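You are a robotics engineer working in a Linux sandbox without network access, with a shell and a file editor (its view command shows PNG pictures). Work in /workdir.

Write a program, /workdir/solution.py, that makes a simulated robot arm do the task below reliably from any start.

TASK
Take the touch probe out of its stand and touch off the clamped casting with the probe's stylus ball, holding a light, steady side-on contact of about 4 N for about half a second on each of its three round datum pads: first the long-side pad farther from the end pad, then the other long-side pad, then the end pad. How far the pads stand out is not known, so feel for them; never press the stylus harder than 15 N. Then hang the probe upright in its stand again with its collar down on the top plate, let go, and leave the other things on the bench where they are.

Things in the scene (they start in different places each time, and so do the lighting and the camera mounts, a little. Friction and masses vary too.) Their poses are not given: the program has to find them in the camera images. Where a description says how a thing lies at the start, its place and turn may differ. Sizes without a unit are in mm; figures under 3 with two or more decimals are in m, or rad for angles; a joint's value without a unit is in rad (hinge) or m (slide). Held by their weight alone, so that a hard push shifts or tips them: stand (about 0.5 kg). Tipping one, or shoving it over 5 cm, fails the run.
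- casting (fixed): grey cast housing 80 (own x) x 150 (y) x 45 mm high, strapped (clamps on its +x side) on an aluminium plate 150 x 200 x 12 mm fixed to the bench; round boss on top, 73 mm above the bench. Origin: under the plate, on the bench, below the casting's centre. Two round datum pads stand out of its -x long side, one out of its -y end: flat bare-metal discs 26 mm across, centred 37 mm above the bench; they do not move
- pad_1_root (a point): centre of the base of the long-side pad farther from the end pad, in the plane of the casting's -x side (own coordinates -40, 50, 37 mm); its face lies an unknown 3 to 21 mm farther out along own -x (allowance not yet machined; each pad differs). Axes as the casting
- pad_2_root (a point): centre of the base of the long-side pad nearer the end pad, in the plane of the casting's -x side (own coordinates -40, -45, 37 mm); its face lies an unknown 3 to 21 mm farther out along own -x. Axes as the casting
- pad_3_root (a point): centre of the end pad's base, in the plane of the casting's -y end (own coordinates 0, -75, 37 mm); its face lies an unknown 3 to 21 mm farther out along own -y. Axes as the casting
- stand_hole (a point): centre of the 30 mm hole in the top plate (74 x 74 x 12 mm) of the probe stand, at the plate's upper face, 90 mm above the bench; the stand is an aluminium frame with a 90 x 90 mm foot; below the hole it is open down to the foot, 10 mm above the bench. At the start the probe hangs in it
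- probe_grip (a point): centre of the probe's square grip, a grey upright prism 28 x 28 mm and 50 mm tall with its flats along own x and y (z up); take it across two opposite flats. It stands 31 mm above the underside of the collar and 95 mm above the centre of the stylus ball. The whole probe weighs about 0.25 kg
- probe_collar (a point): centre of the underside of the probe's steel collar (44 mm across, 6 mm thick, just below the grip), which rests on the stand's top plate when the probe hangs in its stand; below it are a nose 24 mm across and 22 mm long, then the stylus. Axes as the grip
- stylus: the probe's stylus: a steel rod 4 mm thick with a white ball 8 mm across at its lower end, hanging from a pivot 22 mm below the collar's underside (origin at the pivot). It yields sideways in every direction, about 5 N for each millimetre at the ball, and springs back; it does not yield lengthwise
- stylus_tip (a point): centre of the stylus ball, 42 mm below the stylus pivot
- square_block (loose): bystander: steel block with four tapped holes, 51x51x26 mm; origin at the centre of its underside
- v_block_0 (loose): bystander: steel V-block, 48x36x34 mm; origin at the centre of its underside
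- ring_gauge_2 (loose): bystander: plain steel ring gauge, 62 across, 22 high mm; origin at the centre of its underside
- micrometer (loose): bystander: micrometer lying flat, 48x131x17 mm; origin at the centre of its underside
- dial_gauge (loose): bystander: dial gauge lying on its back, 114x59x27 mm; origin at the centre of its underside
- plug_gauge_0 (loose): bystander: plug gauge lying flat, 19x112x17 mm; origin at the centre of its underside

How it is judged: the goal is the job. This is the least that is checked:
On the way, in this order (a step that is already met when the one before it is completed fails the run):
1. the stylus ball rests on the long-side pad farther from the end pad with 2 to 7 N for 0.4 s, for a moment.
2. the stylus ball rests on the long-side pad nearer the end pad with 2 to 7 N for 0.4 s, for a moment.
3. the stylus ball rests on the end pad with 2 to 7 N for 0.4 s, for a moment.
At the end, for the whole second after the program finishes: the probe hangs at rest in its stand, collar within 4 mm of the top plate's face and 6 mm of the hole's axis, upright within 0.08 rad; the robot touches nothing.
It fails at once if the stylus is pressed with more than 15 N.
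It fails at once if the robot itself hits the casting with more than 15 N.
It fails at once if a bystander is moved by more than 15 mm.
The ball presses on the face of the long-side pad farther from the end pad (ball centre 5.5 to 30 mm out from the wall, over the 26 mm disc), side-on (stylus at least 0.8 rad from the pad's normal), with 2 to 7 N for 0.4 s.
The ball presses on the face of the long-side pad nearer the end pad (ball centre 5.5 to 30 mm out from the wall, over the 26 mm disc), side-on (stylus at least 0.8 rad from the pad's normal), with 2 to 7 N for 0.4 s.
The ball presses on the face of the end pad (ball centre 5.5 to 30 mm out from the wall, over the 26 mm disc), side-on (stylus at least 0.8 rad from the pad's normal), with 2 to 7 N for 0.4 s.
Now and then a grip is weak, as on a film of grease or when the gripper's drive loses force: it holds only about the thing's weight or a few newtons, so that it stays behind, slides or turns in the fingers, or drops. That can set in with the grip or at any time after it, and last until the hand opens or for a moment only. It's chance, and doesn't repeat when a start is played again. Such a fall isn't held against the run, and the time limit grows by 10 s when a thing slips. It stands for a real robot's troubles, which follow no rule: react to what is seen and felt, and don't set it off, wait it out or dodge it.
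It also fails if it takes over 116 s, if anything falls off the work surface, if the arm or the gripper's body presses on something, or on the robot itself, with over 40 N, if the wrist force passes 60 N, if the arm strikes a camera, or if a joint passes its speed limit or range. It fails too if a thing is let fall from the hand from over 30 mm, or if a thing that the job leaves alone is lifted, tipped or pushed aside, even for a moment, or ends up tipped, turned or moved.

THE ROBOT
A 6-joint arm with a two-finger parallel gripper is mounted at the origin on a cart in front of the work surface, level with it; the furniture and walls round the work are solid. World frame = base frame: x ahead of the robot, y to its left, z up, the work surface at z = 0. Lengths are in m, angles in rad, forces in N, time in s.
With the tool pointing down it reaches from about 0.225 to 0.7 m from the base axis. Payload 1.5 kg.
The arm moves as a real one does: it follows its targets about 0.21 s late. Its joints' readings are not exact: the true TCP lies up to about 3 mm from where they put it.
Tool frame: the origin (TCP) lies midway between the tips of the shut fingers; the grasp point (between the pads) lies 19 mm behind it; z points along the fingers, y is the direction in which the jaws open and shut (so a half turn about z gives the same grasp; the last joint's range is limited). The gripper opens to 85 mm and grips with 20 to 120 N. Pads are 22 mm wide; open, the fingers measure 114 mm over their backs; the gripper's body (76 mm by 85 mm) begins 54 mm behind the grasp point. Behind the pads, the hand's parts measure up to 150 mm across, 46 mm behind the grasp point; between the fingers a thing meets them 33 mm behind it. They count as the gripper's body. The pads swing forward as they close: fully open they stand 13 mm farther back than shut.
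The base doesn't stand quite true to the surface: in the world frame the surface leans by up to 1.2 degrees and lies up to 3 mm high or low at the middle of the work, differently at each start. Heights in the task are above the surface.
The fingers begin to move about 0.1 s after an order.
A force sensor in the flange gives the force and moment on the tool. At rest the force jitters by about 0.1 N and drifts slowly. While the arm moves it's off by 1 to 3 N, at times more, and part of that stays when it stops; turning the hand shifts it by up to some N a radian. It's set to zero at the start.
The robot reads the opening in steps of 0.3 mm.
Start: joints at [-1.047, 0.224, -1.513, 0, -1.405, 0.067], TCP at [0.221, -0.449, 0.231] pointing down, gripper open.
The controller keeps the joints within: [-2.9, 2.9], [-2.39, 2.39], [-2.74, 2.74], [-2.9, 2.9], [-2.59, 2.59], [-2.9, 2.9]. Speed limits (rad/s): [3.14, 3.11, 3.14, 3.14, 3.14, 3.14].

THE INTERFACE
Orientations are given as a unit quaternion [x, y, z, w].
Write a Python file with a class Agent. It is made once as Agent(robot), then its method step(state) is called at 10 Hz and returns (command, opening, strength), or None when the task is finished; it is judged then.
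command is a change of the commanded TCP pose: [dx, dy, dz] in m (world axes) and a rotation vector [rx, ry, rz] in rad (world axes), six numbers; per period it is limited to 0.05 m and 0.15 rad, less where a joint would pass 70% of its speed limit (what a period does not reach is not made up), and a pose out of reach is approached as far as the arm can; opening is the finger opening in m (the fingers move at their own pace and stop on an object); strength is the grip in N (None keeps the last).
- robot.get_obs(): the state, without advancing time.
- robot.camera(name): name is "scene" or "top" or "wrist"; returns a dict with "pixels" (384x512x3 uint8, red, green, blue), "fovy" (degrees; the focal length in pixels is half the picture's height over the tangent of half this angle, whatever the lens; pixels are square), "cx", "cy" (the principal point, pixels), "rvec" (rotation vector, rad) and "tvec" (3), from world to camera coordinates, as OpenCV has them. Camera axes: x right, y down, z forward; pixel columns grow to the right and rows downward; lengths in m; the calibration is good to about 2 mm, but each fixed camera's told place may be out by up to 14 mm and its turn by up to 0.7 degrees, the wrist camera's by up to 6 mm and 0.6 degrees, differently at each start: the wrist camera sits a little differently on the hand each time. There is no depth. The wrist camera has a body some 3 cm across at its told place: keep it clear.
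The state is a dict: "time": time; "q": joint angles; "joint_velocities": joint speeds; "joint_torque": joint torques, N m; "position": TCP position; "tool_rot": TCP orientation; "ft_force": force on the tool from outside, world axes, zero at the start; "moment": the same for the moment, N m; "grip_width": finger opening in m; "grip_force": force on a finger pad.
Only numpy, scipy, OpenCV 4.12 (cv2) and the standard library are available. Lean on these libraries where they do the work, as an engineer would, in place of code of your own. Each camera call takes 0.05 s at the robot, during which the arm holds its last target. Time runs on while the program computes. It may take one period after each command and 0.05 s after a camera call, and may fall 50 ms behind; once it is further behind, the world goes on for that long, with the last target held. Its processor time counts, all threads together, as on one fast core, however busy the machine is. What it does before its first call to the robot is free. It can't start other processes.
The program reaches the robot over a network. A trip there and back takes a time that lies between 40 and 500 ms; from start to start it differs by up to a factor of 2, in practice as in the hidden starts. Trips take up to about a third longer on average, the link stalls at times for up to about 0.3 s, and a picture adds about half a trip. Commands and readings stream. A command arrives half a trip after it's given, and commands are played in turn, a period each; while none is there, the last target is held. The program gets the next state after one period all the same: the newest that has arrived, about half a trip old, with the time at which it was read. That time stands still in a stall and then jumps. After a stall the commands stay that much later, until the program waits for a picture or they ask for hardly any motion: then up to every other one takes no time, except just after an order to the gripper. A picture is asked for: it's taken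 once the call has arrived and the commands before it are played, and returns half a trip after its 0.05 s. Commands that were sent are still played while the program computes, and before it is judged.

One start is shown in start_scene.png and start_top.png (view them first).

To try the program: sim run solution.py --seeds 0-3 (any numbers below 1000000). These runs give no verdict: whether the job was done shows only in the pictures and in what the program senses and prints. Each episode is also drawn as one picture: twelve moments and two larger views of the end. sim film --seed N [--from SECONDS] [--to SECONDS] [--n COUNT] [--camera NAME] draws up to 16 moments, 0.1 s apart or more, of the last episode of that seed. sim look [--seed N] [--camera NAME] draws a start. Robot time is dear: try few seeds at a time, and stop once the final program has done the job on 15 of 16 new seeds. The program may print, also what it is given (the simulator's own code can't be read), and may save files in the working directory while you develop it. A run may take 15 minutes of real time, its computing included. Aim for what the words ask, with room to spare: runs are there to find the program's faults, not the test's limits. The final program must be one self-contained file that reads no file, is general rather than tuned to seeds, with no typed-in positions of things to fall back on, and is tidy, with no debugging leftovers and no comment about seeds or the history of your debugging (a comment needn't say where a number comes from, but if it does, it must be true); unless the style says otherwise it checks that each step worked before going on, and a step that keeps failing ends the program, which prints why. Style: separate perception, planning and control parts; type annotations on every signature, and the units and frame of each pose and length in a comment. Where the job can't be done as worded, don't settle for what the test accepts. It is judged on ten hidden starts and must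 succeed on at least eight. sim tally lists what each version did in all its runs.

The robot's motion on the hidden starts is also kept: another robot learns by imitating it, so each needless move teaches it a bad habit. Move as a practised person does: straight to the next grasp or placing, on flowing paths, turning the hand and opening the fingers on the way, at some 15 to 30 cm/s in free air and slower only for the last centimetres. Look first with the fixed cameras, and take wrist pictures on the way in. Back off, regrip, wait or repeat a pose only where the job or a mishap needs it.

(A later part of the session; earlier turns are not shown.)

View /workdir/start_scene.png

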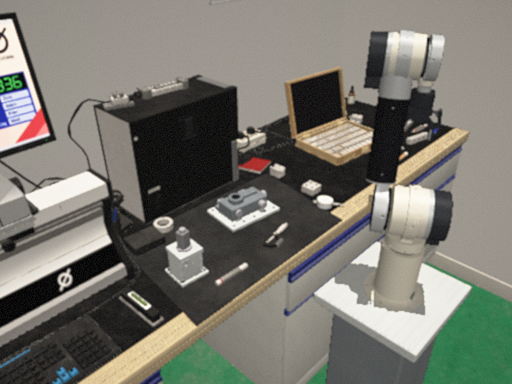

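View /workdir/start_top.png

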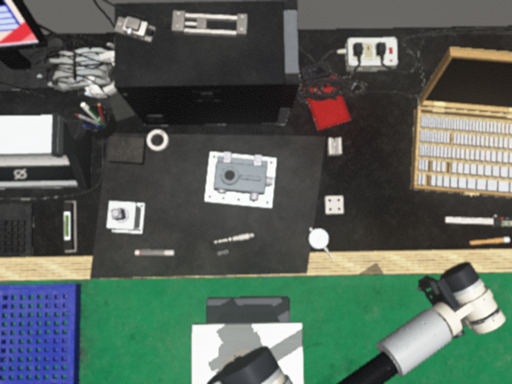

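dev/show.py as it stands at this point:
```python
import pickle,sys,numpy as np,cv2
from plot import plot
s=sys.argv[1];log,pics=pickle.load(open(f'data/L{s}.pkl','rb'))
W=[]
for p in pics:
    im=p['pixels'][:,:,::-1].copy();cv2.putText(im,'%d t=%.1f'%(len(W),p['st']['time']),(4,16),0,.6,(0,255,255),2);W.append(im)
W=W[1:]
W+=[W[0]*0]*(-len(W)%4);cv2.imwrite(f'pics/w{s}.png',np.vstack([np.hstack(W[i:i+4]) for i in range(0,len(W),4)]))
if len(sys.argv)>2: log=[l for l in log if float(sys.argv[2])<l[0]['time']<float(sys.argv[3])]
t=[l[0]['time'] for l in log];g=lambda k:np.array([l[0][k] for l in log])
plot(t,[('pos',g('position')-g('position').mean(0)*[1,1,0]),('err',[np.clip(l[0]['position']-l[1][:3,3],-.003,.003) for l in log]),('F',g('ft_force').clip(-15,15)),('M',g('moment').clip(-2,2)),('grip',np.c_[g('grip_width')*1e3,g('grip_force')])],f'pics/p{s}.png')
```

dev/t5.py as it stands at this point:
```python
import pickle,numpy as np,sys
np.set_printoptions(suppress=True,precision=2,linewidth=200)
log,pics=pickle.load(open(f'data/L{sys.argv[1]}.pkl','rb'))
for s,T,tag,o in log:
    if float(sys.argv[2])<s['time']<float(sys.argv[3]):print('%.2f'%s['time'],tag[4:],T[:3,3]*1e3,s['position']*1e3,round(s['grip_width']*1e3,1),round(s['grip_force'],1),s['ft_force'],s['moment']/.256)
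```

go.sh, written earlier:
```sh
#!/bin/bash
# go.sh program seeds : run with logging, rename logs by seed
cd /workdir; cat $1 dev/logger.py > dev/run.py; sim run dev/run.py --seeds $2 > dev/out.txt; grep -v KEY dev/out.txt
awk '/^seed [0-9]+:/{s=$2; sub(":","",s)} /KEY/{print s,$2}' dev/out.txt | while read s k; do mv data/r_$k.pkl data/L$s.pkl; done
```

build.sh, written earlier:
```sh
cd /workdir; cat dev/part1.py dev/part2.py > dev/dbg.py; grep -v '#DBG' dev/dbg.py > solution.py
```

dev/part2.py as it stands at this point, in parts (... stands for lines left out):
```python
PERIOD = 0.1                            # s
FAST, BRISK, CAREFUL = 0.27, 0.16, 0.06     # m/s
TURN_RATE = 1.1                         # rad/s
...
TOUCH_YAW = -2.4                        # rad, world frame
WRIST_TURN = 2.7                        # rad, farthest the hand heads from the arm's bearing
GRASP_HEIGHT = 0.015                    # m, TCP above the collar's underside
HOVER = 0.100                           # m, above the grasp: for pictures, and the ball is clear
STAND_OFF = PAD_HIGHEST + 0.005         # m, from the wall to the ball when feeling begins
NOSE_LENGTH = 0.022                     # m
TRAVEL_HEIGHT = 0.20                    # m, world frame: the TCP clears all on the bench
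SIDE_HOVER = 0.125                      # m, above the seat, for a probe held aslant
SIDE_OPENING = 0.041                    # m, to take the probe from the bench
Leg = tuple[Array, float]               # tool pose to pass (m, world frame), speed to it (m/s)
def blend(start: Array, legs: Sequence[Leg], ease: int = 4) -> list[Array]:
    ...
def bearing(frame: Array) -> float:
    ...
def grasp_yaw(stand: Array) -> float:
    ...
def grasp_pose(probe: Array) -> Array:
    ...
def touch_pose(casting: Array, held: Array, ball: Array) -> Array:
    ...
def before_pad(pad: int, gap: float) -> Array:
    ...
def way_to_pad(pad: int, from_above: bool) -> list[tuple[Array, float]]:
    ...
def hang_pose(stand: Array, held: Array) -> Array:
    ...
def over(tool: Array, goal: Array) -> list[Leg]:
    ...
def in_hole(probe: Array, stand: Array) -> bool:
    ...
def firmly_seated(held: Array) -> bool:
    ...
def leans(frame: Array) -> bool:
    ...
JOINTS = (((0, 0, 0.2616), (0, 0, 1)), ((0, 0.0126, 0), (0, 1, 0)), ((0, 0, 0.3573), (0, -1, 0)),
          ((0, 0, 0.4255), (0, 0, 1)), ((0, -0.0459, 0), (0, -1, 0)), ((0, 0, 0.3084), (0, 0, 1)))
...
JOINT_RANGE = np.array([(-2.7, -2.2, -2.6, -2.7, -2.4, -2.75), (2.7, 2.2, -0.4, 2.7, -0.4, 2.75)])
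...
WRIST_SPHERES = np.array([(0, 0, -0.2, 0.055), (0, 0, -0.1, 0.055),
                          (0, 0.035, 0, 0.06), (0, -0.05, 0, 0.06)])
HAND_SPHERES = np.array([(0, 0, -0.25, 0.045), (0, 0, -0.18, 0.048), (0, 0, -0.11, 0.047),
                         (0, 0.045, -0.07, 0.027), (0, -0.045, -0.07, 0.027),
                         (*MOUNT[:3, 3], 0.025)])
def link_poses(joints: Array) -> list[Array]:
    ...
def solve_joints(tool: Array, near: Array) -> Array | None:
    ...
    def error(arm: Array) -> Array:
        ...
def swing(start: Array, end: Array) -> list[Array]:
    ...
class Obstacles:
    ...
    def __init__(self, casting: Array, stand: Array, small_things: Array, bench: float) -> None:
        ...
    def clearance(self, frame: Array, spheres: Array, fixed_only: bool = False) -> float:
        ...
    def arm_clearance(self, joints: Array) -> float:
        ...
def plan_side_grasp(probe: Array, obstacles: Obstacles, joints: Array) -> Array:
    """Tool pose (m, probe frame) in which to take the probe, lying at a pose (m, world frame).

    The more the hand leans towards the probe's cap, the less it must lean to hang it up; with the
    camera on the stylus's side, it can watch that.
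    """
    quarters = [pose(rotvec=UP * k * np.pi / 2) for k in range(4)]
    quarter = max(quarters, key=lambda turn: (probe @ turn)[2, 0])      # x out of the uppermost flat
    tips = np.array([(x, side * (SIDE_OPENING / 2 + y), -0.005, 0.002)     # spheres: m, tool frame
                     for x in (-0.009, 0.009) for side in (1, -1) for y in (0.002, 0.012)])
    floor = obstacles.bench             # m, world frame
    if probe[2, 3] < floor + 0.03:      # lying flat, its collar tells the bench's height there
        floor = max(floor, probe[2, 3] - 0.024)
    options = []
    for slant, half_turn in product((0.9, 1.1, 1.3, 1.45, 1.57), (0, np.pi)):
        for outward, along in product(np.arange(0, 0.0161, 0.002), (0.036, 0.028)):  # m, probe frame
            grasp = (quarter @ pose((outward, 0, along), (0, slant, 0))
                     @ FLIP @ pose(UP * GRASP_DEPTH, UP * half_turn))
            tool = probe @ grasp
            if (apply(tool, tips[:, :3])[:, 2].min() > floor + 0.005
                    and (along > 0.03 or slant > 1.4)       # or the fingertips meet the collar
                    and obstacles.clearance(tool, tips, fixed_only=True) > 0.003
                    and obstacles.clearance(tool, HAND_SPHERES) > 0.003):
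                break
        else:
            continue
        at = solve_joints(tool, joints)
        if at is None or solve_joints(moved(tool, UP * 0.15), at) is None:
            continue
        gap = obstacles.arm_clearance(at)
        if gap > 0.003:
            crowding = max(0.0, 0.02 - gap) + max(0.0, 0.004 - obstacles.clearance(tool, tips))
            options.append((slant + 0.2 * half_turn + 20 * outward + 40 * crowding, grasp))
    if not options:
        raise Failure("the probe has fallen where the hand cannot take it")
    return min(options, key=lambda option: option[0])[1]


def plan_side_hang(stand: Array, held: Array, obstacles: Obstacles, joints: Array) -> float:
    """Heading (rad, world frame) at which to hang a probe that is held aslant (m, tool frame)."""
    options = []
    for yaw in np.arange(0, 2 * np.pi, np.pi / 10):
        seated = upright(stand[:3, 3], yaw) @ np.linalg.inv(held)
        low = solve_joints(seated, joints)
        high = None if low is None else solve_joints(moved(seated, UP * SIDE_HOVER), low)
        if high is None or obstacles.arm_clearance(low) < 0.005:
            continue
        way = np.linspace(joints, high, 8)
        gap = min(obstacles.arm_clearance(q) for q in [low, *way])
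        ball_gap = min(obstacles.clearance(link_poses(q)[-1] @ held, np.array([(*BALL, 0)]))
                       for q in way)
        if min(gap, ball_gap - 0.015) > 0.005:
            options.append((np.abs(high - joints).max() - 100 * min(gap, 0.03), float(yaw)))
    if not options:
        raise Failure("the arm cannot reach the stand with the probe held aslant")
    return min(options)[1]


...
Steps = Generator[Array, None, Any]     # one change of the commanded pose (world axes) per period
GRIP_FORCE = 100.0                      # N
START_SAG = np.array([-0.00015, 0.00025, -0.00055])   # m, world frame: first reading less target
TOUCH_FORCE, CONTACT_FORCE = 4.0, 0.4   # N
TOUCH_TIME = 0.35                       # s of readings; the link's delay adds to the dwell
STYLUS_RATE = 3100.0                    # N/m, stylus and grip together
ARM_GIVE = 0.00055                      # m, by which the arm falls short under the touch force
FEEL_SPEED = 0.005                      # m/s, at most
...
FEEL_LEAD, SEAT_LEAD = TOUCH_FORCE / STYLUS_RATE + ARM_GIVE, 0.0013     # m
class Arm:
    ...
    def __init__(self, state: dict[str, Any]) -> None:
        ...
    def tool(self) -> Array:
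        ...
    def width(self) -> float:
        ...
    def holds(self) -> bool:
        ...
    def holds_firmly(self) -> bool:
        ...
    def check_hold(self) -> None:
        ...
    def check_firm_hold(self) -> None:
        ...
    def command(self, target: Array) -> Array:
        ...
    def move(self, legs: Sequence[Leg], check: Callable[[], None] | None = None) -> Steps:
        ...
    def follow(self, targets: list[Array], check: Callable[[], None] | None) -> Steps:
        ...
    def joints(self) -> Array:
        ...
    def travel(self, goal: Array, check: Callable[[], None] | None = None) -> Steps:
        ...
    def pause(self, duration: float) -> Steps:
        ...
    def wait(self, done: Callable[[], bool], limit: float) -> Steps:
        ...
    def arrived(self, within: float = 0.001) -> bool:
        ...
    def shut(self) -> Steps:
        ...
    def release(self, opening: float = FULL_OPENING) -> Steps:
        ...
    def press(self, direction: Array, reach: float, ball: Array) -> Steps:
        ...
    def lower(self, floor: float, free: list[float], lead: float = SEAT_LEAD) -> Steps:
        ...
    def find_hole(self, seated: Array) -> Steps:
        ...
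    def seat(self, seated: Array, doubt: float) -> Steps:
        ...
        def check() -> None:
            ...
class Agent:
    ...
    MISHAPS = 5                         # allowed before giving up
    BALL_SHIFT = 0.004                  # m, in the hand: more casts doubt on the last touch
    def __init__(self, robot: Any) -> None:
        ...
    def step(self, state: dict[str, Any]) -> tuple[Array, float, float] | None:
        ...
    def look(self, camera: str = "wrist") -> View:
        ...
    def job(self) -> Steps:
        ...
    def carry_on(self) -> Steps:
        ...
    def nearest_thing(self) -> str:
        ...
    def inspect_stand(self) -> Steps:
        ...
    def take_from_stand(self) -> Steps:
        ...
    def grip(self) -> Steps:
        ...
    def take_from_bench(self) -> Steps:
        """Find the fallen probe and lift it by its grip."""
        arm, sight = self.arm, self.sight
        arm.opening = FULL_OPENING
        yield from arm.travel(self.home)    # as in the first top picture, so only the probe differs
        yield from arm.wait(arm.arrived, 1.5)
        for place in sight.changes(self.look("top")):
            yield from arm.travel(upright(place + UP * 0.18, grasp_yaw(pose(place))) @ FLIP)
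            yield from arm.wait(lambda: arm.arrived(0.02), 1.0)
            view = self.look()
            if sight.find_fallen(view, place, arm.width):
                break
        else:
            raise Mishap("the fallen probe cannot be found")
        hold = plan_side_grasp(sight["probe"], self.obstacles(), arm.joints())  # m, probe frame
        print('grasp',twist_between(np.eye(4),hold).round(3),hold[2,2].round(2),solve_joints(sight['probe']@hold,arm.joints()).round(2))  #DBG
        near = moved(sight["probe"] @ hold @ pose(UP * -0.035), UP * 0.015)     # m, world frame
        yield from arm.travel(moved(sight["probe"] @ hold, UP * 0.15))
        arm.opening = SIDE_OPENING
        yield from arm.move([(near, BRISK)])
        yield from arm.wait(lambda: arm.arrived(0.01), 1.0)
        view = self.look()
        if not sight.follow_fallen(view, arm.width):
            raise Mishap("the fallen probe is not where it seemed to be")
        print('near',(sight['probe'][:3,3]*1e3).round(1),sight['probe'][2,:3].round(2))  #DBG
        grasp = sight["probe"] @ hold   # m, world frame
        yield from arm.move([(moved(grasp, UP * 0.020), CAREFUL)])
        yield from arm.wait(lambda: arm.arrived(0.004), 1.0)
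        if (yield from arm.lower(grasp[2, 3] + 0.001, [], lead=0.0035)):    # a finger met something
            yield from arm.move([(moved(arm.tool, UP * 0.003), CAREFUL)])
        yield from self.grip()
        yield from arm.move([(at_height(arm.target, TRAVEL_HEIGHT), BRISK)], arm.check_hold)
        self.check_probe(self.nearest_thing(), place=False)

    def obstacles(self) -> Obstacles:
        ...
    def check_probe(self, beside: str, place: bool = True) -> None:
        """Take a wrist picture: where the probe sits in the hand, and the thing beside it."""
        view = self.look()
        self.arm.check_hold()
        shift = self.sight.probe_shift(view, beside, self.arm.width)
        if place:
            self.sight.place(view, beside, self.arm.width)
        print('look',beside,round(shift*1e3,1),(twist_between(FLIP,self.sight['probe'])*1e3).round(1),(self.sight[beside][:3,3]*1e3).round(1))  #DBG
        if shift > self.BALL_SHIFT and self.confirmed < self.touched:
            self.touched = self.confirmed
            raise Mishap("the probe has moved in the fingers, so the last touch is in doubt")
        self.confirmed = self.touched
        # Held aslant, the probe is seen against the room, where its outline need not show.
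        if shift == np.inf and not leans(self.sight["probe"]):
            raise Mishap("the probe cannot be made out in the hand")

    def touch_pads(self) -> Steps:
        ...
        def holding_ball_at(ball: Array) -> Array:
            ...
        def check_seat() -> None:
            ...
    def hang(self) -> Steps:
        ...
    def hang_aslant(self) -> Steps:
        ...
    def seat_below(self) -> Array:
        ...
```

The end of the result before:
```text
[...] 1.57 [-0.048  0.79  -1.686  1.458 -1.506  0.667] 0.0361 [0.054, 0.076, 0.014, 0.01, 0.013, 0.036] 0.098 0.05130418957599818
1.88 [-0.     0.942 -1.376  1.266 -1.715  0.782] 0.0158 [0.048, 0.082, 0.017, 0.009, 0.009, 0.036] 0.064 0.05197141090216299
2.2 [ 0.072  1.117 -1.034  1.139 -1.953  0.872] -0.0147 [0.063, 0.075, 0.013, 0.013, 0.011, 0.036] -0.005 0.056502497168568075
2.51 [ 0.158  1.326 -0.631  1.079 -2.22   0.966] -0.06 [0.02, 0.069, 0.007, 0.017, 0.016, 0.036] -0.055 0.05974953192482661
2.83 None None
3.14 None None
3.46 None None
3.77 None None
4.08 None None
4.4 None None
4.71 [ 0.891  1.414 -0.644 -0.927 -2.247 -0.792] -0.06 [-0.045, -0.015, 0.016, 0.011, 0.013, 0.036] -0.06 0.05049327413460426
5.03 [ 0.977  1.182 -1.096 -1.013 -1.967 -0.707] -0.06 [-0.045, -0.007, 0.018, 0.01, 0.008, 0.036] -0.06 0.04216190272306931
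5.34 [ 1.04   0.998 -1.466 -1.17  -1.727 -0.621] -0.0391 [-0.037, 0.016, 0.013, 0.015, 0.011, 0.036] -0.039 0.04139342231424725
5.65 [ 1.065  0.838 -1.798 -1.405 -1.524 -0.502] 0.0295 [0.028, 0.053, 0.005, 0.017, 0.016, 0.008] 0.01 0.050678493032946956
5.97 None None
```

```bash
cd /workdir && python3 - <<'E'
def sub(path, pairs):
    s=open(path).read()
    for a,b in pairs:
        assert s.count(a)==1,(s.count(a),a)
        s=s.replace(a,b)
    open(path,'w').write(s)
sub('dev/part2.py',[
('''        if high is None or obstacles.arm_clearance(low) < 0.005:
''','''        if high is None or obstacles.arm_clearance(low) < 0:
'''),
('''        gap = min(obstacles.arm_clearance(q) for q in [low, *way])
''','''        gap = min(obstacles.arm_clearance(low) + 0.005, *(obstacles.arm_clearance(q) for q in way))
'''),
('''        if shift > self.BALL_SHIFT and self.confirmed < self.touched:
''','''        if shift == np.inf and self.arm.state["grip_force"] < 0.5:
            self.sight.held = False
            raise Mishap("the probe has left the fingers")
        if shift > self.BALL_SHIFT and self.confirmed < self.touched:
'''),
])
E
sh dev/build.sh
(cat dev/dbg.py dev/drop.py; echo "WHEN=[12,22,-12];LEN=4") > dev/b.py; dev/go.sh dev/b.py 22 | cut -c1-220;  dev/go.sh dev/b.py 24 | cut -c1-220
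```

```text
seed 22: ran (97.86 s, 1.38 s of it while the program computed)
  peaks (forces smoothed over 0.04 s; joint_speed as a share of its limit): {'wrist_N': 13.89, 'joint_speed': 0.4}
  printed:
    6.7 s: the jaws bite weakly.
    share 0.99 8.4 s: the grip has gone weak.
    share 1.0 look stand 5.9 [ -2.5  -0.  -24.2  -0.9 -18.9  -0.2] [480.5 278.9  84.3]
    DROP 12 9.6 [0.482 0.227 0.225]
    10.0 s: the grip has gone weak.
    share 0.42 look stand inf [ -2.5  -0.  -24.2  -0.9 -18.9  -0.2] [480.5 278.9  84.3]
    10.4 s: the probe has left the fingers.
    fallen 0.9375 [461.8 154.2  16.7] [-0.99  0.01 -0.16]
    grasp [-1.000e-03  0.000e+00  2.400e-02  0.000e+00  2.242e+00  0.000e+00] -0.62 [-0.19  0.52 -1.92  1.04 -1.03 -2.3 ]
    near [460.  158.1  18.6] [-0.99  0.   -0.15]
    share 0.93 share 0.92 look stand 0.1 [ 1.940e+01  0.000e+00 -1.560e+01  6.000e-01 -9.007e+02  1.000e-01] [480.3 279.3  84.6]
    side hang [ 0.17  0.8  -1.21  0.78 -1.62  0.95] [480.3 279.3  84.6]
    share 0.49 look stand inf [ 1.940e+01  0.000e+00 -1.560e+01  6.000e-01 -9.007e+02  1.000e-01] [480.3 279.3  84.6]
    refine [478.9 280.6  85.2]
    share 1.0 54.1 s: the grip has gone weak.
    share 1.0 look stand 0.0 [ -1.   -0.1 -17.1  -1.5 -11.3  -0.6] [480.4 279.3  83.9]
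    share 1.0 share 0.91 look casting 0.3 [ -0.1  -0.1 -16.2  -3.3  -6.2  -0.5] [568.8 -60.4  -5.2]
    share 0.97 look casting 0.3 [ -0.   -0.1 -16.4  -3.6  -8.5  -0.5] [568.  -59.9  -5.1]
    Pad 1 touched off, about 5 mm out from its wall.
    share 0.91 look casting 0.2 [  0.   -0.1 -16.2  -3.9  -9.2  -0.8] [566.8 -59.6  -5. ]
    Pad 2 touched off, about 7 mm out from its wall.
    share 0.87 look casting 0.2 [ -0.1  -0.2 -16.2  -4.   -7.4  -0.9] [565.8 -59.9  -4.7]
    Pad 3 touched off, about 14 mm out from its wall.
    share 0.99 look stand 0.2 [  0.   -0.2 -16.2  -4.5  -8.1  -0.7] [480.2 279.1  83.9]
    Done: three pads touched off, and the probe hangs in its stand.
seed 22 drawn, picture: /workdir/pics/film_36_22.png
1 run
seed 24: stopped at 22.37 s: the force at the wrist passed 60 N (22.37 s, 0.78 s of it while the program computed)
  peaks (forces smoothed over 0.04 s; joint_speed as a share of its limit): {'wrist_N': 61.17, 'joint_speed': 0.36}
  printed:
    share 0.97 DROP 12 5.8 [ 0.512 -0.252  0.219]
    6.2 s: the grip has gone weak.
    share 0.41 look casting inf [ -1.9  -0.  -18.1  -0.8   5.9   0.1] [584.8 -77.5   0. ]
    6.6 s: the probe has left the fingers.
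    fallen 0.9 [ 491.6 -122.7   16.3] [-0.99 -0.01 -0.14]
    grasp [0.015 0.    0.028 0.    1.572 0.   ] -0.0 [-0.12  0.37 -1.96 -0.09 -0.68  0.56]
    near [ 492.7 -121.7   16.5] [-0.99 -0.02 -0.14]
seed 24 drawn, picture: /workdir/pics/film_37_24.png
1 run
```

```bash
cd /workdir && python3 dev/show.py 24; python3 dev/t5.py 24 19 23; python3 dev/t5.py 22 6 9
```

View /workdir/pics/w24.png

```text
19.01 carry_on/take_from_bench/lower [ 471.84 -106.71   11.88] [ 470.91 -106.59   15.38] 40.9 0.0 [ 0.02 -0.77  0.12] [0.13 0.31 0.06]
19.08 carry_on/take_from_bench/lower [ 471.84 -106.71   11.1 ] [ 471.06 -106.58   14.6 ] 40.9 0.0 [-0.22 -0.12  0.2 ] [0.15 0.37 0.02]
19.21 carry_on/take_from_bench/lower [ 471.84 -106.71   10.26] [ 471.23 -106.57   13.76] 40.9 0.0 [-0.23 -0.53  0.6 ] [0.14 0.33 0.07]
19.28 carry_on/take_from_bench/lower [ 471.84 -106.71   10.05] [ 471.32 -106.57   13.55] 40.9 0.0 [-0.3  -0.73  0.24] [0.16 0.37 0.06]
19.41 carry_on/take_from_bench/lower [ 471.84 -106.71    9.64] [ 471.54 -106.57   13.14] 40.9 0.0 [-0.72 -0.76  0.54] [0.17 0.36 0.13]
19.52 carry_on/take_from_bench/lower [ 471.84 -106.71    8.78] [ 471.77 -106.55   12.28] 40.9 0.0 [-0.62 -0.25  0.21] [0.11 0.36 0.1 ]
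19.59 carry_on/take_from_bench/lower [ 471.84 -106.71    8.24] [ 471.87 -106.55   11.74] 40.9 0.0 [-0.14 -0.72  0.48] [0.18 0.36 0.11]
19.71 carry_on/take_from_bench/lower [ 471.84 -106.71    7.42] [ 472.06 -106.53   10.92] 40.9 0.0 [-0.29 -1.    0.37] [0.13 0.38 0.12]
19.81 carry_on/take_from_bench/lower [ 471.84 -106.71    6.99] [ 472.19 -106.52   10.49] 40.9 0.0 [-0.46 -1.07  0.28] [0.13 0.37 0.13]
19.92 carry_on/take_from_bench/lower [ 471.84 -106.71    6.59] [ 472.35 -106.52   10.09] 40.9 0.0 [-0.74 -0.81  0.41] [0.15 0.37 0.08]
20.02 carry_on/take_from_bench/lower [ 471.84 -106.71    5.99] [ 472.51 -106.51    9.49] 40.9 0.0 [-0.74 -0.91  0.42] [0.16 0.37 0.12]
20.12 carry_on/take_from_bench/lower [ 471.84 -106.71    5.45] [ 472.62 -106.5     8.95] 40.9 0.0 [-0.46 -0.49  0.3 ] [0.17 0.37 0.07]
20.20 carry_on/take_from_bench/lower [ 471.84 -106.71    4.95] [ 472.75 -106.49    8.45] 40.9 0.0 [-0.56 -0.82  0.33] [0.16 0.38 0.09]
20.31 carry_on/take_from_bench/lower [ 471.84 -106.71    4.4 ] [ 472.86 -106.48    7.9 ] 40.9 0.0 [-0.56 -1.18  0.8 ] [0.17 0.4  0.14]
20.37 carry_on/take_from_bench/lower [ 471.84 -106.71    4.2 ] [ 472.95 -106.65    7.7 ] 40.9 0.0 [-0.69 -0.97  0.43] [0.13 0.37 0.12]
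20.52 carry_on/take_from_bench/lower [ 471.84 -106.71    3.58] [ 473.16 -106.8     7.08] 40.9 0.0 [-0.52 -0.67  0.09] [0.15 0.33 0.1 ]
20.62 carry_on/take_from_bench/lower [ 471.84 -106.71    3.12] [ 473.28 -106.85    6.62] 40.9 0.0 [-0.72 -0.92 -0.07] [0.14 0.33 0.12]
20.72 carry_on/take_from_bench/lower [ 471.84 -106.71    2.55] [ 473.22 -106.87    6.05] 40.9 0.0 [-0.01 -0.63  0.32] [0.12 0.32 0.07]
20.81 carry_on/take_from_bench/lower [ 471.84 -106.71    1.63] [ 472.43 -106.77    5.13] 40.9 0.0 [-0.4  -1.01 -0.27] [0.12 0.31 0.11]
20.92 carry_on/take_from_bench/lower [ 471.84 -106.71    0.99] [ 472.09 -106.74    4.49] 40.9 0.0 [-0.25 -1.13  0.01] [0.15 0.36 0.14]
21.01 carry_on/take_from_bench/lower [ 471.84 -106.71    0.52] [ 472.02 -106.74    4.02] 40.9 0.0 [-0.21 -1.2  -0.05] [0.14 0.33 0.13]
21.08 carry_on/take_from_bench/lower [ 471.84 -106.71    0.11] [ 471.95 -106.73    3.61] 40.9 0.0 [-0.23 -0.94 -0.29] [0.13 0.32 0.09]
21.12 carry_on/take_from_bench/lower [ 471.84 -106.71   -0.08] [ 471.92 -106.73    3.42] 40.9 0.0 [-0.41 -0.74 -0.29] [0.1  0.32 0.08]
21.12 carry_on/take_from_bench/lower [ 471.84 -106.71   -0.08] [ 471.92 -106.73    3.42] 40.9 0.0 [-0.41 -0.74 -0.29] [0.1  0.32 0.08]
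21.39 carry_on/take_from_bench/lower [ 471.84 -106.71   -1.48] [ 471.8  -106.71    1.51] 40.9 0.0 [-0.53 -0.76 -0.68] [0.11 0.3  0.09]
21.52 carry_on/take_from_bench/lower [ 471.84 -106.71   -2.7 ] [ 471.75 -106.71    0.8 ] 40.9 0.0 [-0.46 -1.04 -0.36] [0.07 0.34 0.13]
21.60 carry_on/take_from_bench/lower [ 471.84 -106.71   -2.9 ] [ 471.78 -106.71    0.6 ] 40.9 0.0 [-0.64 -0.81 -0.43] [0.07 0.32 0.13]
21.71 carry_on/take_from_bench/lower [ 471.84 -106.71   -3.17] [ 471.81 -106.72    0.27] 40.9 0.0 [-0.88 -0.83 -0.26] [0.1  0.36 0.16]
6.42 carry_on/take_from_stand/grip/wait [480.73 277.73 102.24] [480.78 277.62 102.39] 27.8 23.0 [-0.33  0.62 -0.55] [0.02 0.02 0.06]
6.53 carry_on/take_from_stand/grip/wait [480.73 277.73 102.24] [480.78 277.62 102.38] 27.8 22.4 [-0.29  0.48 -0.71] [ 0.01 -0.02  0.02]
6.60 carry_on/take_from_stand/grip/wait [480.73 277.73 102.24] [480.77 277.62 102.38] 27.8 22.4 [-0.38  0.72 -0.73] [-0.03 -0.04  0.01]
6.70 carry_on/take_from_stand/grip/release/wait [480.73 277.73 102.24] [480.77 277.61 102.38] 27.8 22.4 [-0.41  0.55 -0.7 ] [-0.02 -0.02  0.03]
6.83 carry_on/take_from_stand/grip/release/wait [480.73 277.73 102.24] [480.78 277.62 102.39] 27.8 22.4 [-0.46  0.56 -0.75] [-0.05 -0.02  0.04]
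6.91 carry_on/take_from_stand/grip/release/wait [480.73 277.73 102.24] [480.78 277.61 102.38] 27.8 22.4 [-0.56  0.64 -0.54] [-0.01  0.02  0.03]
7.02 carry_on/take_from_stand/grip/release/wait [480.73 277.73 102.24] [480.78 277.62 102.39] 28.1 0.0 [-0.46  0.52  0.53] [-0.06 -0.07  0.01]
7.11 carry_on/take_from_stand/grip/shut/pause [480.73 277.73 102.24] [480.79 277.63 102.41] 40.9 0.0 [-0.35  0.48  0.98] [-0.06 -0.09  0.01]
7.21 carry_on/take_from_stand/grip/shut/pause [480.73 277.73 102.24] [480.8  277.63 102.42] 47.9 0.0 [-0.63  0.58  0.7 ] [ 0.01 -0.05 -0.02]
7.25 carry_on/take_from_stand/grip/shut/pause [480.73 277.73 102.24] [480.8  277.62 102.41] 47.9 0.0 [-0.56  0.47  0.84] [ 0.03 -0.05  0.03]
7.42 carry_on/take_from_stand/grip/shut/pause [480.73 277.73 102.24] [480.79 277.62 102.41] 47.9 0.0 [-0.58  0.33  0.75] [ 0.01 -0.01  0.03]
7.53 carry_on/touch_pads/move/follow [480.73 277.73 106.08] [480.8  277.63 102.42] 34.7 0.0 [-0.65  0.43  0.55] [-0.05 -0.05  0.02]
8.05 carry_on/touch_pads/move/follow [480.73 277.73 113.75] [481.18 277.84 102.66] 27.1 98.7 [ 0.34  1.21 13.54] [ 0.35  0.17 -0.03]
8.15 carry_on/touch_pads/move/follow [480.73 277.73 125.27] [481.18 277.85 102.67] 27.1 98.7 [ 0.29  1.35 13.68] [ 0.32  0.2  -0.02]
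8.25 carry_on/touch_pads/move/follow [480.73 277.73 140.62] [481.18 277.84 102.66] 27.1 98.7 [ 0.29  1.4  13.68] [0.3  0.16 0.01]
8.35 carry_on/touch_pads/move/follow [480.73 277.73 155.97] [481.09 277.8  102.52] 27.1 98.3 [0.63 0.95 5.75] [ 0.04 -0.42  0.  ]
8.44 carry_on/touch_pads/move/follow [480.73 277.73 159.79] [479.37 276.68 102.47] 27.8 25.0 [-1.05  0.78 -3.55] [ 0.05  0.17 -0.02]
```

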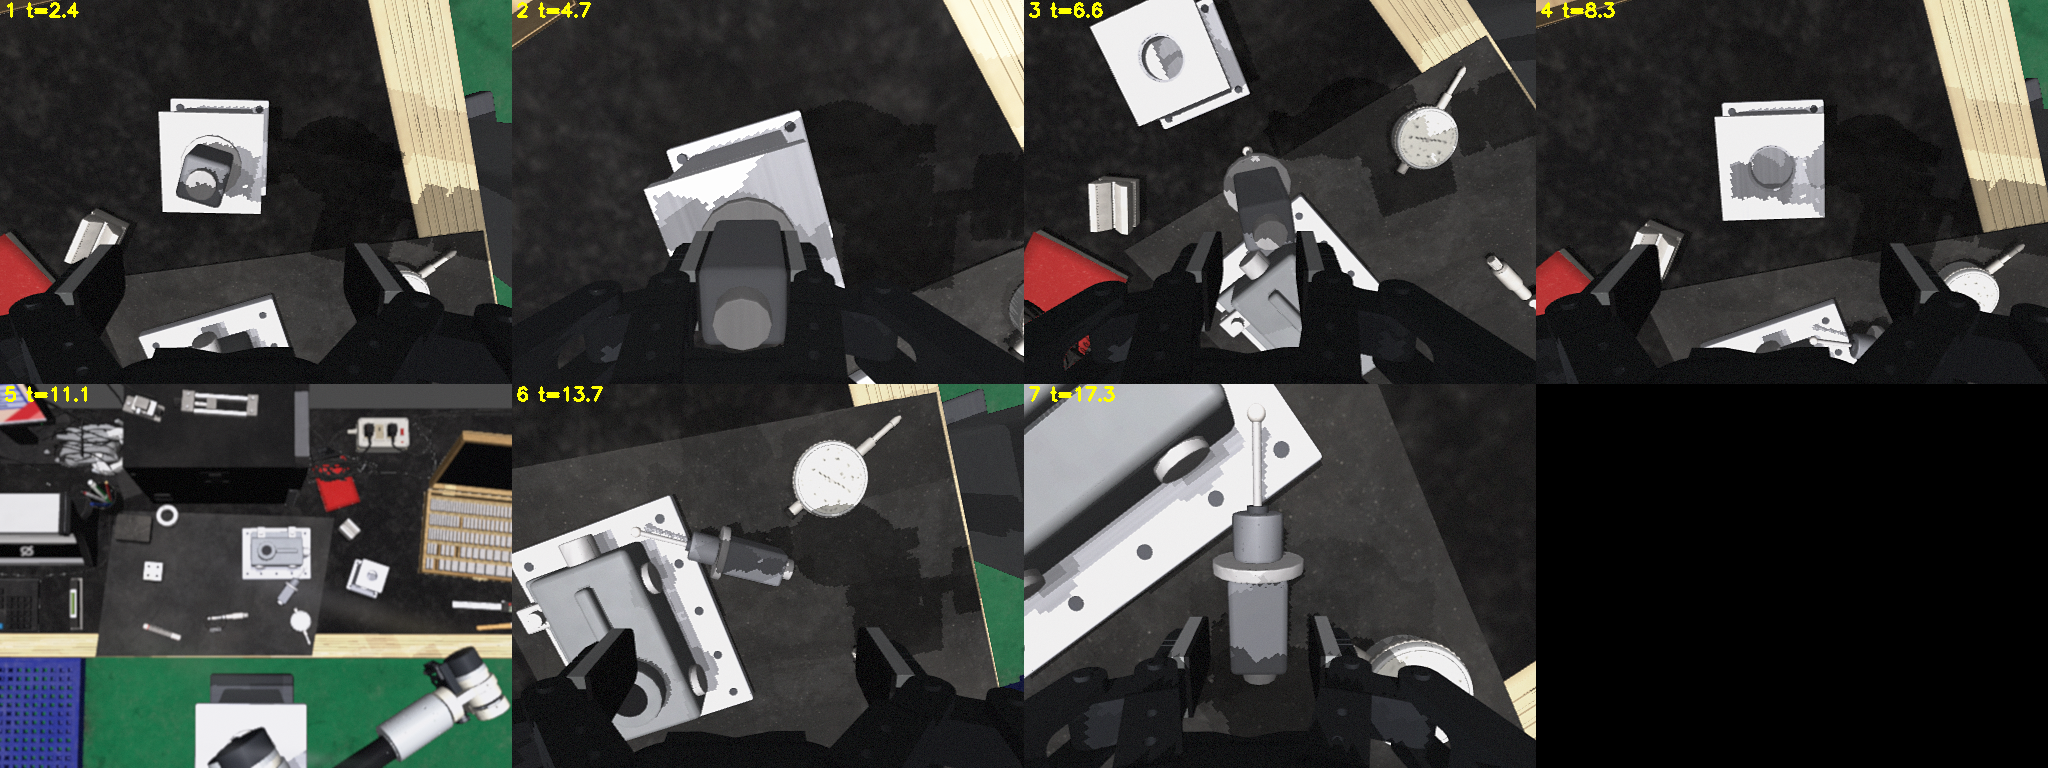

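```bash
cd /workdir && python3 - <<'E'
def sub(path, pairs):
    s=open(path).read()
    for a,b in pairs:
        assert s.count(a)==1,(s.count(a),a)
        s=s.replace(a,b)
    open(path,'w').write(s)
sub('dev/part2.py',[
('side * (SIDE_OPENING / 2 + y), -0.005, 0.002)','side * (SIDE_OPENING / 2 + y), -0.003, 0.002)'),
('min() > floor + 0.005','min() > floor + 0.008'),
('np.arange(0, 0.0161, 0.002), (0.036, 0.028)','np.arange(0, 0.0181, 0.002), (0.036, 0.028)'),
('arm.lower(grasp[2, 3] + 0.001, [], lead=0.0035)','arm.lower(grasp[2, 3] + 0.002, [], lead=0.0035)'),
])
E
sh dev/build.sh
(cat dev/dbg.py dev/drop.py; echo "WHEN=[12,22,-12];LEN=4") > dev/b.py; dev/go.sh dev/b.py 24-25 | cut -c1-220
```

```text
seed 24: ran (83.5 s, 1.55 s of it while the program computed)
  peaks (forces smoothed over 0.04 s; joint_speed as a share of its limit): {'wrist_N': 37.9, 'joint_speed': 0.4}
  printed:
    share 0.94 DROP 12 5.8 [ 0.513 -0.253  0.219]
    6.3 s: the grip has gone weak.
    share 0.36 look casting inf [ -1.8  -0.  -17.7   0.3   2.9   0.4] [584.9 -78.3   0. ]
    6.6 s: the probe has left the fingers.
    fallen 0.953125 [ 443.9 -154.7   16. ] [-0.99 -0.03 -0.14]
    grasp [0.003 0.    0.024 0.    2.242 0.   ] -0.62 [ 0.23  0.61 -1.93 -0.88 -1.11  2.54]
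    near [ 445.5 -156.9   17.5] [-0.99 -0.02 -0.16]
    share 0.72 share 0.74 look casting 0.2 [ 1.360e+01 -1.000e-01 -1.890e+01 -3.700e+00 -8.997e+02 -1.900e+00] [584.9 -78.3   0. ]
    side hang [-0.15  0.74 -1.49 -0.94 -1.29 -0.95] [ 512.5 -341.3   79.6]
    share 0.63 look stand 0.1 [ 1.370e+01 -1.000e-01 -1.900e+01 -3.600e+00 -8.995e+02 -2.000e+00] [ 512.5 -341.3   79.6]
    refine [ 513.  -341.    81.5]
    49.2 s: the collar did not come to rest on the stand.
    share 0.49 look stand inf [ 1.370e+01 -2.000e-01 -1.910e+01 -4.200e+00 -8.992e+02 -2.300e+00] [ 513.  -341.    81.5]
    60.2 s: the collar did not come to rest on the stand.
    share 0.49 look stand inf [ 1.370e+01 -2.000e-01 -1.910e+01 -4.200e+00 -8.992e+02 -2.300e+00] [ 513.  -341.    81.5]
    71.1 s: the collar did not come to rest on the stand.
    share 0.46 look stand inf [ 1.370e+01 -2.000e-01 -1.910e+01 -4.200e+00 -8.992e+02 -2.300e+00] [ 513.  -341.    81.5]
    81.9 s: the collar did not come to rest on the stand.
    Giving up: too many mishaps, the last being that the collar did not come to rest on the stand.
seed 25: ran (89.15 s, 1.25 s of it while the program computed)
  peaks (forces smoothed over 0.04 s; joint_speed as a share of its limit): {'wrist_N': 16.36, 'joint_speed': 0.39}
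  printed:
    share 0.93 share 0.83 look casting 0.1 [ -0.6  -0.  -17.5  -1.7 -16.7  -0.3] [616.5   4.2  -3.7]
    DROP 22 9.1 [0.535 0.047 0.172]
    9.6 s: the grip has gone weak.
    share 0.35 look casting inf [ -0.6  -0.  -17.5  -1.7 -16.7  -0.3] [616.5   4.2  -3.7]
    9.9 s: the probe has left the fingers.
    fallen 0.9416666666666667 [436.6 -35.1  22.7] [-0.99 -0.   -0.16]
    grasp [0.007 0.    0.024 0.    2.242 0.   ] -0.62 [-0.49  0.76 -1.52  0.64 -1.46 -2.48]
    near [435.2 -31.8  23. ] [-0.99 -0.01 -0.16]
    share 0.97 share 0.87 look casting 0.2 [ 2.310e+01  0.000e+00 -1.040e+01 -5.000e-01 -8.978e+02 -3.000e-01] [616.7   5.   -3.9]
    side hang [ 0.16  0.82 -1.16  0.77 -1.65  0.96] [496.5 270.7  87.1]
    share 0.6 look stand 0.2 [ 2.320e+01  0.000e+00 -1.050e+01  0.000e+00 -9.002e+02 -3.000e-01] [496.5 270.7  87.1]
    refine [495.5 271.7  87.4]
    share 0.94 share 0.9 look casting 0.2 [ -0.4  -0.1 -16.3  -2.9  -1.2  -0.4] [616.6   5.   -3.7]
    share 0.96 look casting 0.2 [ -0.4  -0.2 -16.4  -4.1  -2.7  -0.3] [615.8   5.6  -3.6]
    Pad 1 touched off, about 10 mm out from its wall.
    share 0.84 look casting 0.2 [ -0.3  -0.2 -16.3  -4.7  -3.9  -0.5] [614.8   5.7  -3.4]
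    Pad 2 touched off, about 17 mm out from its wall.
    share 0.91 look casting 0.3 [ -0.5  -0.2 -16.5  -5.5  -2.2  -0.4] [613.8   5.3  -3.3]
    Pad 3 touched off, about 8 mm out from its wall.
    share 0.96 look stand 0.1 [ -0.5  -0.3 -16.5  -5.7  -2.4  -0.3] [496.2 270.   87. ]
    Done: three pads touched off, and the probe hangs in its stand.
seed 24 drawn, picture: /workdir/pics/film_39_24.png
seed 25 drawn, picture: /workdir/pics/film_39_25.png
2 run
```

```bash
cd /workdir && python3 dev/t5.py 24 33 52 | awk 'NR%3==0'
```

```text
33.26 carry_on/hang/hang_aslant/find_hole/lower [ 514.93 -334.84  127.16] [ 514.77 -335.23  128.46] 25.7 99.4 [ 2.21 -0.88 -1.76] [ 3.14 -0.95  0.32]
33.56 carry_on/hang/hang_aslant/find_hole/move/follow [ 514.93 -334.84  128.51] [ 514.75 -335.45  128.34] 27.4 27.0 [ 2.36 -0.59  1.68] [ 1.65 -0.67  0.41]
33.86 carry_on/hang/hang_aslant/find_hole/move/follow [ 515.37 -334.84  129.89] [ 514.79 -335.43  127.79] 27.4 26.8 [ 2.27 -0.03  2.42] [0.93 0.01 0.07]
34.17 carry_on/hang/hang_aslant/find_hole/move/follow [ 517.99 -334.84  129.22] [ 514.8  -335.43  127.77] 27.4 26.7 [ 2.8  -0.2   2.38] [ 0.96 -0.37  0.4 ]
34.48 carry_on/hang/hang_aslant/find_hole/wait [ 518.43 -334.84  129.11] [ 514.81 -335.43  127.77] 27.4 26.7 [ 3.39 -0.77  2.11] [ 0.91 -0.52  0.61]
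34.77 carry_on/hang/hang_aslant/find_hole/lower [ 518.43 -334.84  128.59] [ 517.87 -334.92  129.57] 27.4 26.4 [ 1.41 -0.53 -0.25] [ 2.05 -0.27 -0.1 ]
35.08 carry_on/hang/hang_aslant/find_hole/lower [ 518.43 -334.84  128.16] [ 518.3  -334.92  129.46] 27.4 26.5 [0.75 0.11 1.52] [ 1.2   0.3  -0.44]
35.38 carry_on/hang/hang_aslant/find_hole/lower [ 518.43 -334.84  127.5 ] [ 518.29 -334.83  128.8 ] 27.4 26.5 [ 1.79 -0.02  1.74] [ 1.08 -0.24  0.07]
35.67 carry_on/hang/hang_aslant/find_hole/lower [ 518.43 -334.84  127.17] [ 518.22 -334.83  128.47] 27.4 26.3 [ 2.24 -0.16  2.08] [ 1.05 -0.4   0.31]
35.98 carry_on/hang/hang_aslant/find_hole/lower [ 518.43 -334.84  126.61] [ 518.1  -334.8   127.91] 27.4 26.2 [ 2.97 -0.2   1.96] [ 0.98 -0.38  0.38]
36.25 carry_on/hang/hang_aslant/find_hole/lower [ 518.43 -334.84  126.24] [ 518.23 -334.78  127.54] 27.4 26.2 [2.09 0.06 2.48] [ 1.12  0.32 -0.35]
36.58 carry_on/hang/hang_aslant/find_hole/lower [ 518.43 -334.84  125.58] [ 518.64 -334.72  126.88] 27.4 26.0 [1.56 0.5  2.14] [ 1.04  0.53 -0.49]
36.88 carry_on/hang/hang_aslant/find_hole/lower [ 518.43 -334.84  125.  ] [ 518.83 -334.68  126.3 ] 27.4 26.4 [1.6  0.15 1.58] [ 1.31  0.36 -0.43]
37.17 carry_on/hang/hang_aslant/find_hole/lower [ 518.43 -334.84  124.47] [ 518.89 -334.66  125.77] 27.4 26.4 [2.   0.23 1.86] [ 1.24  0.46 -0.43]
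37.47 carry_on/hang/hang_aslant/find_hole/lower [ 518.43 -334.84  123.75] [ 518.9  -334.6   125.05] 27.4 26.4 [ 2.88 -0.13  2.04] [ 1.19  0.11 -0.09]
37.77 carry_on/hang/hang_aslant/find_hole/lower [ 518.43 -334.84  123.  ] [ 518.62 -334.65  124.3 ] 27.4 26.4 [ 3.04 -0.01  2.33] [ 1.03 -0.35  0.35]
38.07 carry_on/hang/hang_aslant/find_hole/lower [ 518.43 -334.84  122.33] [ 518.36 -334.72  123.63] 27.4 26.4 [ 3.12 -0.38  2.91] [ 0.88 -0.32  0.35]
38.38 carry_on/hang/hang_aslant/find_hole/lower [ 518.43 -334.84  121.53] [ 518.42 -334.66  122.83] 27.4 26.4 [ 2.39 -0.06  2.78] [1.11 0.05 0.04]
38.67 carry_on/hang/hang_aslant/seat/move/follow [ 518.43 -334.84  119.97] [ 518.45 -334.63  122.  ] 27.4 26.4 [ 2.17 -0.2   2.77] [ 1.3  -0.01 -0.11]
38.96 carry_on/hang/hang_aslant/seat/move/follow [ 518.43 -334.84  111.35] [ 518.45 -334.69  121.48] 27.4 26.4 [2.19 0.24 3.36] [ 1.06  0.17 -0.18]
39.25 carry_on/hang/hang_aslant/seat/lower [ 518.43 -334.84  108.11] [ 518.49 -334.73  119.  ] 27.4 28.5 [1.31 1.13 6.59] [-0.39  1.15 -0.67]
39.54 carry_on/hang/hang_aslant/seat/lower [ 518.43 -334.84  108.11] [ 518.87 -336.66  117.46] 27.8 30.0 [-5.    2.55 28.88] [-11.73   8.29  -4.3 ]
39.88 carry_on/hang/hang_aslant/seat/lower [ 518.43 -334.84  108.11] [ 519.19 -337.47  117.27] 27.8 27.1 [-6.15  2.31 35.45] [-15.45   9.95  -4.95]
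40.17 carry_on/hang/hang_aslant/seat/lower [ 518.43 -334.84  108.11] [ 519.18 -337.49  117.27] 27.8 27.0 [-6.29  2.53 35.66] [-15.55  10.07  -5.06]
40.48 carry_on/hang/hang_aslant/seat/lower [ 518.43 -334.84  108.11] [ 519.19 -337.49  117.27] 27.8 26.9 [-6.32  2.5  35.72] [-15.55  10.09  -5.09]
40.76 carry_on/hang/hang_aslant/seat/lower [ 518.43 -334.84  108.11] [ 519.2  -337.49  117.28] 27.8 26.9 [-6.29  2.46 35.69] [-15.54  10.09  -5.06]
41.08 carry_on/hang/hang_aslant/seat/lower [ 518.43 -334.84  108.11] [ 519.19 -337.49  117.28] 27.8 26.9 [-6.26  2.47 35.6 ] [-15.58  10.1   -5.06]
41.38 carry_on/hang/hang_aslant/seat/lower [ 518.43 -334.84  108.11] [ 519.19 -337.49  117.27] 27.8 26.9 [-6.15  2.5  35.67] [-15.58  10.07  -5.06]
41.67 carry_on/hang/hang_aslant/seat/lower [ 518.43 -334.84  108.11] [ 519.19 -337.49  117.27] 27.8 26.9 [-6.23  2.45 35.69] [-15.53  10.08  -5.06]
41.96 carry_on/hang/hang_aslant/seat/lower [ 518.43 -334.84  108.11] [ 519.19 -337.49  117.28] 27.8 26.9 [-6.18  2.44 35.62] [-15.54  10.1   -5.03]
42.27 carry_on/hang/hang_aslant/seat/lower [ 518.43 -334.84  108.11] [ 519.19 -337.49  117.27] 27.8 26.9 [-6.17  2.45 35.68] [-15.56  10.11  -5.1 ]
42.55 carry_on/hang/hang_aslant/seat/lower [ 518.43 -334.84  108.11] [ 519.19 -337.48  117.27] 27.8 26.9 [-6.28  2.53 35.6 ] [-15.58  10.14  -5.08]
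42.87 carry_on/hang/hang_aslant/seat/lower [ 518.43 -334.84  108.11] [ 519.19 -337.49  117.27] 27.8 26.9 [-6.18  2.36 35.5 ] [-15.57  10.08  -5.08]
43.17 carry_on/hang/hang_aslant/seat/lower [ 518.43 -334.84  108.11] [ 519.2  -337.49  117.28] 27.8 26.9 [-6.13  2.51 35.68] [-15.56  10.11  -5.06]
43.46 carry_on/hang/hang_aslant/seat/lower [ 518.43 -334.84  108.11] [ 519.2  -337.49  117.28] 27.8 26.9 [-6.39  2.59 35.63] [-15.56  10.07  -5.11]
43.77 carry_on/hang/hang_aslant/seat/lower [ 518.43 -334.84  108.11] [ 519.19 -337.49  117.27] 27.8 26.9 [-6.21  2.5  35.54] [-15.58  10.04  -5.06]
44.08 carry_on/hang/hang_aslant/seat/lower [ 518.43 -334.84  108.11] [ 519.19 -337.49  117.27] 27.8 26.9 [-6.13  2.57 35.61] [-15.56  10.1   -5.06]
44.35 carry_on/hang/hang_aslant/seat/lower [ 518.43 -334.84  108.11] [ 519.19 -337.49  117.26] 27.8 26.9 [-6.11  2.47 35.72] [-15.53  10.11  -5.07]
44.67 carry_on/hang/hang_aslant/seat/lower [ 518.43 -334.84  108.11] [ 519.19 -337.48  117.26] 27.8 26.9 [-6.26  2.54 35.63] [-15.54  10.09  -5.05]
44.95 carry_on/hang/hang_aslant/seat/lower [ 518.43 -334.84  108.11] [ 519.2  -337.49  117.28] 27.8 26.9 [-6.35  2.34 35.78] [-15.52  10.12  -5.03]
45.28 carry_on/hang/hang_aslant/seat/lower [ 518.43 -334.84  108.11] [ 519.19 -337.49  117.27] 27.8 26.9 [-6.02  2.33 35.63] [-15.55  10.11  -5.03]
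45.57 carry_on/hang/hang_aslant/seat/lower [ 518.43 -334.84  108.11] [ 519.19 -337.49  117.27] 27.8 26.9 [-6.24  2.5  35.68] [-15.56  10.1   -5.03]
45.88 carry_on/hang/hang_aslant/seat/lower [ 518.43 -334.84  108.11] [ 519.19 -337.49  117.28] 27.8 26.9 [-6.35  2.32 35.49] [-15.57  10.09  -5.1 ]
46.17 carry_on/hang/hang_aslant/seat/lower [ 518.43 -334.84  108.11] [ 519.2  -337.49  117.27] 27.8 26.9 [-6.3   2.35 35.52] [-15.59  10.07  -5.04]
46.48 carry_on/hang/hang_aslant/seat/lower [ 518.43 -334.84  108.11] [ 519.19 -337.49  117.27] 27.8 26.9 [-6.17  2.5  35.62] [-15.53  10.08  -5.07]
46.78 carry_on/hang/hang_aslant/seat/lower [ 518.43 -334.84  108.11] [ 519.19 -337.49  117.27] 27.8 26.9 [-6.21  2.45 35.44] [-15.59  10.12  -5.11]
47.07 carry_on/hang/hang_aslant/seat/lower [ 518.43 -334.84  108.11] [ 519.19 -337.49  117.27] 27.8 26.9 [-6.33  2.67 35.54] [-15.52  10.11  -5.05]
47.36 carry_on/hang/hang_aslant/seat/lower [ 518.43 -334.84  108.11] [ 519.19 -337.49  117.27] 27.8 26.9 [-6.3   2.44 35.6 ] [-15.55  10.1   -5.04]
47.67 carry_on/hang/hang_aslant/seat/lower [ 518.43 -334.84  108.11] [ 519.19 -337.49  117.27] 27.8 26.9 [-6.3   2.43 35.84] [-15.56  10.1   -5.07]
47.97 carry_on/hang/hang_aslant/seat/lower [ 518.43 -334.84  108.11] [ 519.19 -337.49  117.27] 27.8 26.9 [-6.29  2.36 35.74] [-15.53  10.09  -5.05]
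48.24 carry_on/hang/hang_aslant/seat/lower [ 518.43 -334.84  108.11] [ 519.19 -337.49  117.28] 27.8 26.9 [-6.22  2.34 35.73] [-15.54  10.08  -5.08]
48.58 carry_on/hang/hang_aslant/seat/lower [ 518.43 -334.84  108.11] [ 519.19 -337.49  117.27] 27.8 26.9 [-6.37  2.4  35.87] [-15.58  10.09  -5.09]
48.85 carry_on/hang/hang_aslant/seat/lower [ 518.43 -334.84  108.11] [ 519.19 -337.49  117.27] 27.8 26.9 [-6.39  2.53 35.72] [-15.57  10.08  -5.04]
49.17 carry_on/hang/hang_aslant/seat/lower [ 518.43 -334.84  108.11] [ 519.19 -337.49  117.27] 27.8 26.9 [-6.41  2.61 35.61] [-15.57  10.09  -5.06]
50.15 carry_on/hang/seat/move/follow [ 518.43 -334.84  108.11] [ 519.2  -337.49  117.28] 27.8 26.9 [-6.21  2.5  35.61] [-15.54  10.1   -5.07]
50.44 carry_on/hang/seat/lower [ 518.43 -334.84  108.11] [ 519.19 -337.49  117.27] 27.8 26.9 [-6.29  2.1  35.77] [-15.56  10.09  -5.07]
50.73 carry_on/hang/seat/lower [ 518.43 -334.84  108.11] [ 519.2  -337.49  117.27] 27.8 26.9 [-6.16  2.32 35.62] [-15.5   10.11  -5.05]
51.04 carry_on/hang/seat/lower [ 518.43 -334.84  108.11] [ 519.19 -337.49  117.28] 27.8 26.9 [-6.08  2.44 35.56] [-15.5   10.08  -5.03]
51.31 carry_on/hang/seat/lower [ 518.43 -334.84  108.11] [ 519.19 -337.49  117.27] 27.8 26.9 [-6.43  2.32 35.54] [-15.54  10.15  -5.06]
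51.63 carry_on/hang/seat/lower [ 518.43 -334.84  108.11] [ 519.19 -337.49  117.27] 27.8 26.9 [-6.38  2.43 35.44] [-15.56  10.1   -5.05]
51.90 carry_on/hang/seat/lower [ 518.43 -334.84  108.11] [ 519.19 -337.49  117.28] 27.8 26.9 [-6.07  2.37 35.76] [-15.57  10.08  -5.02]
```

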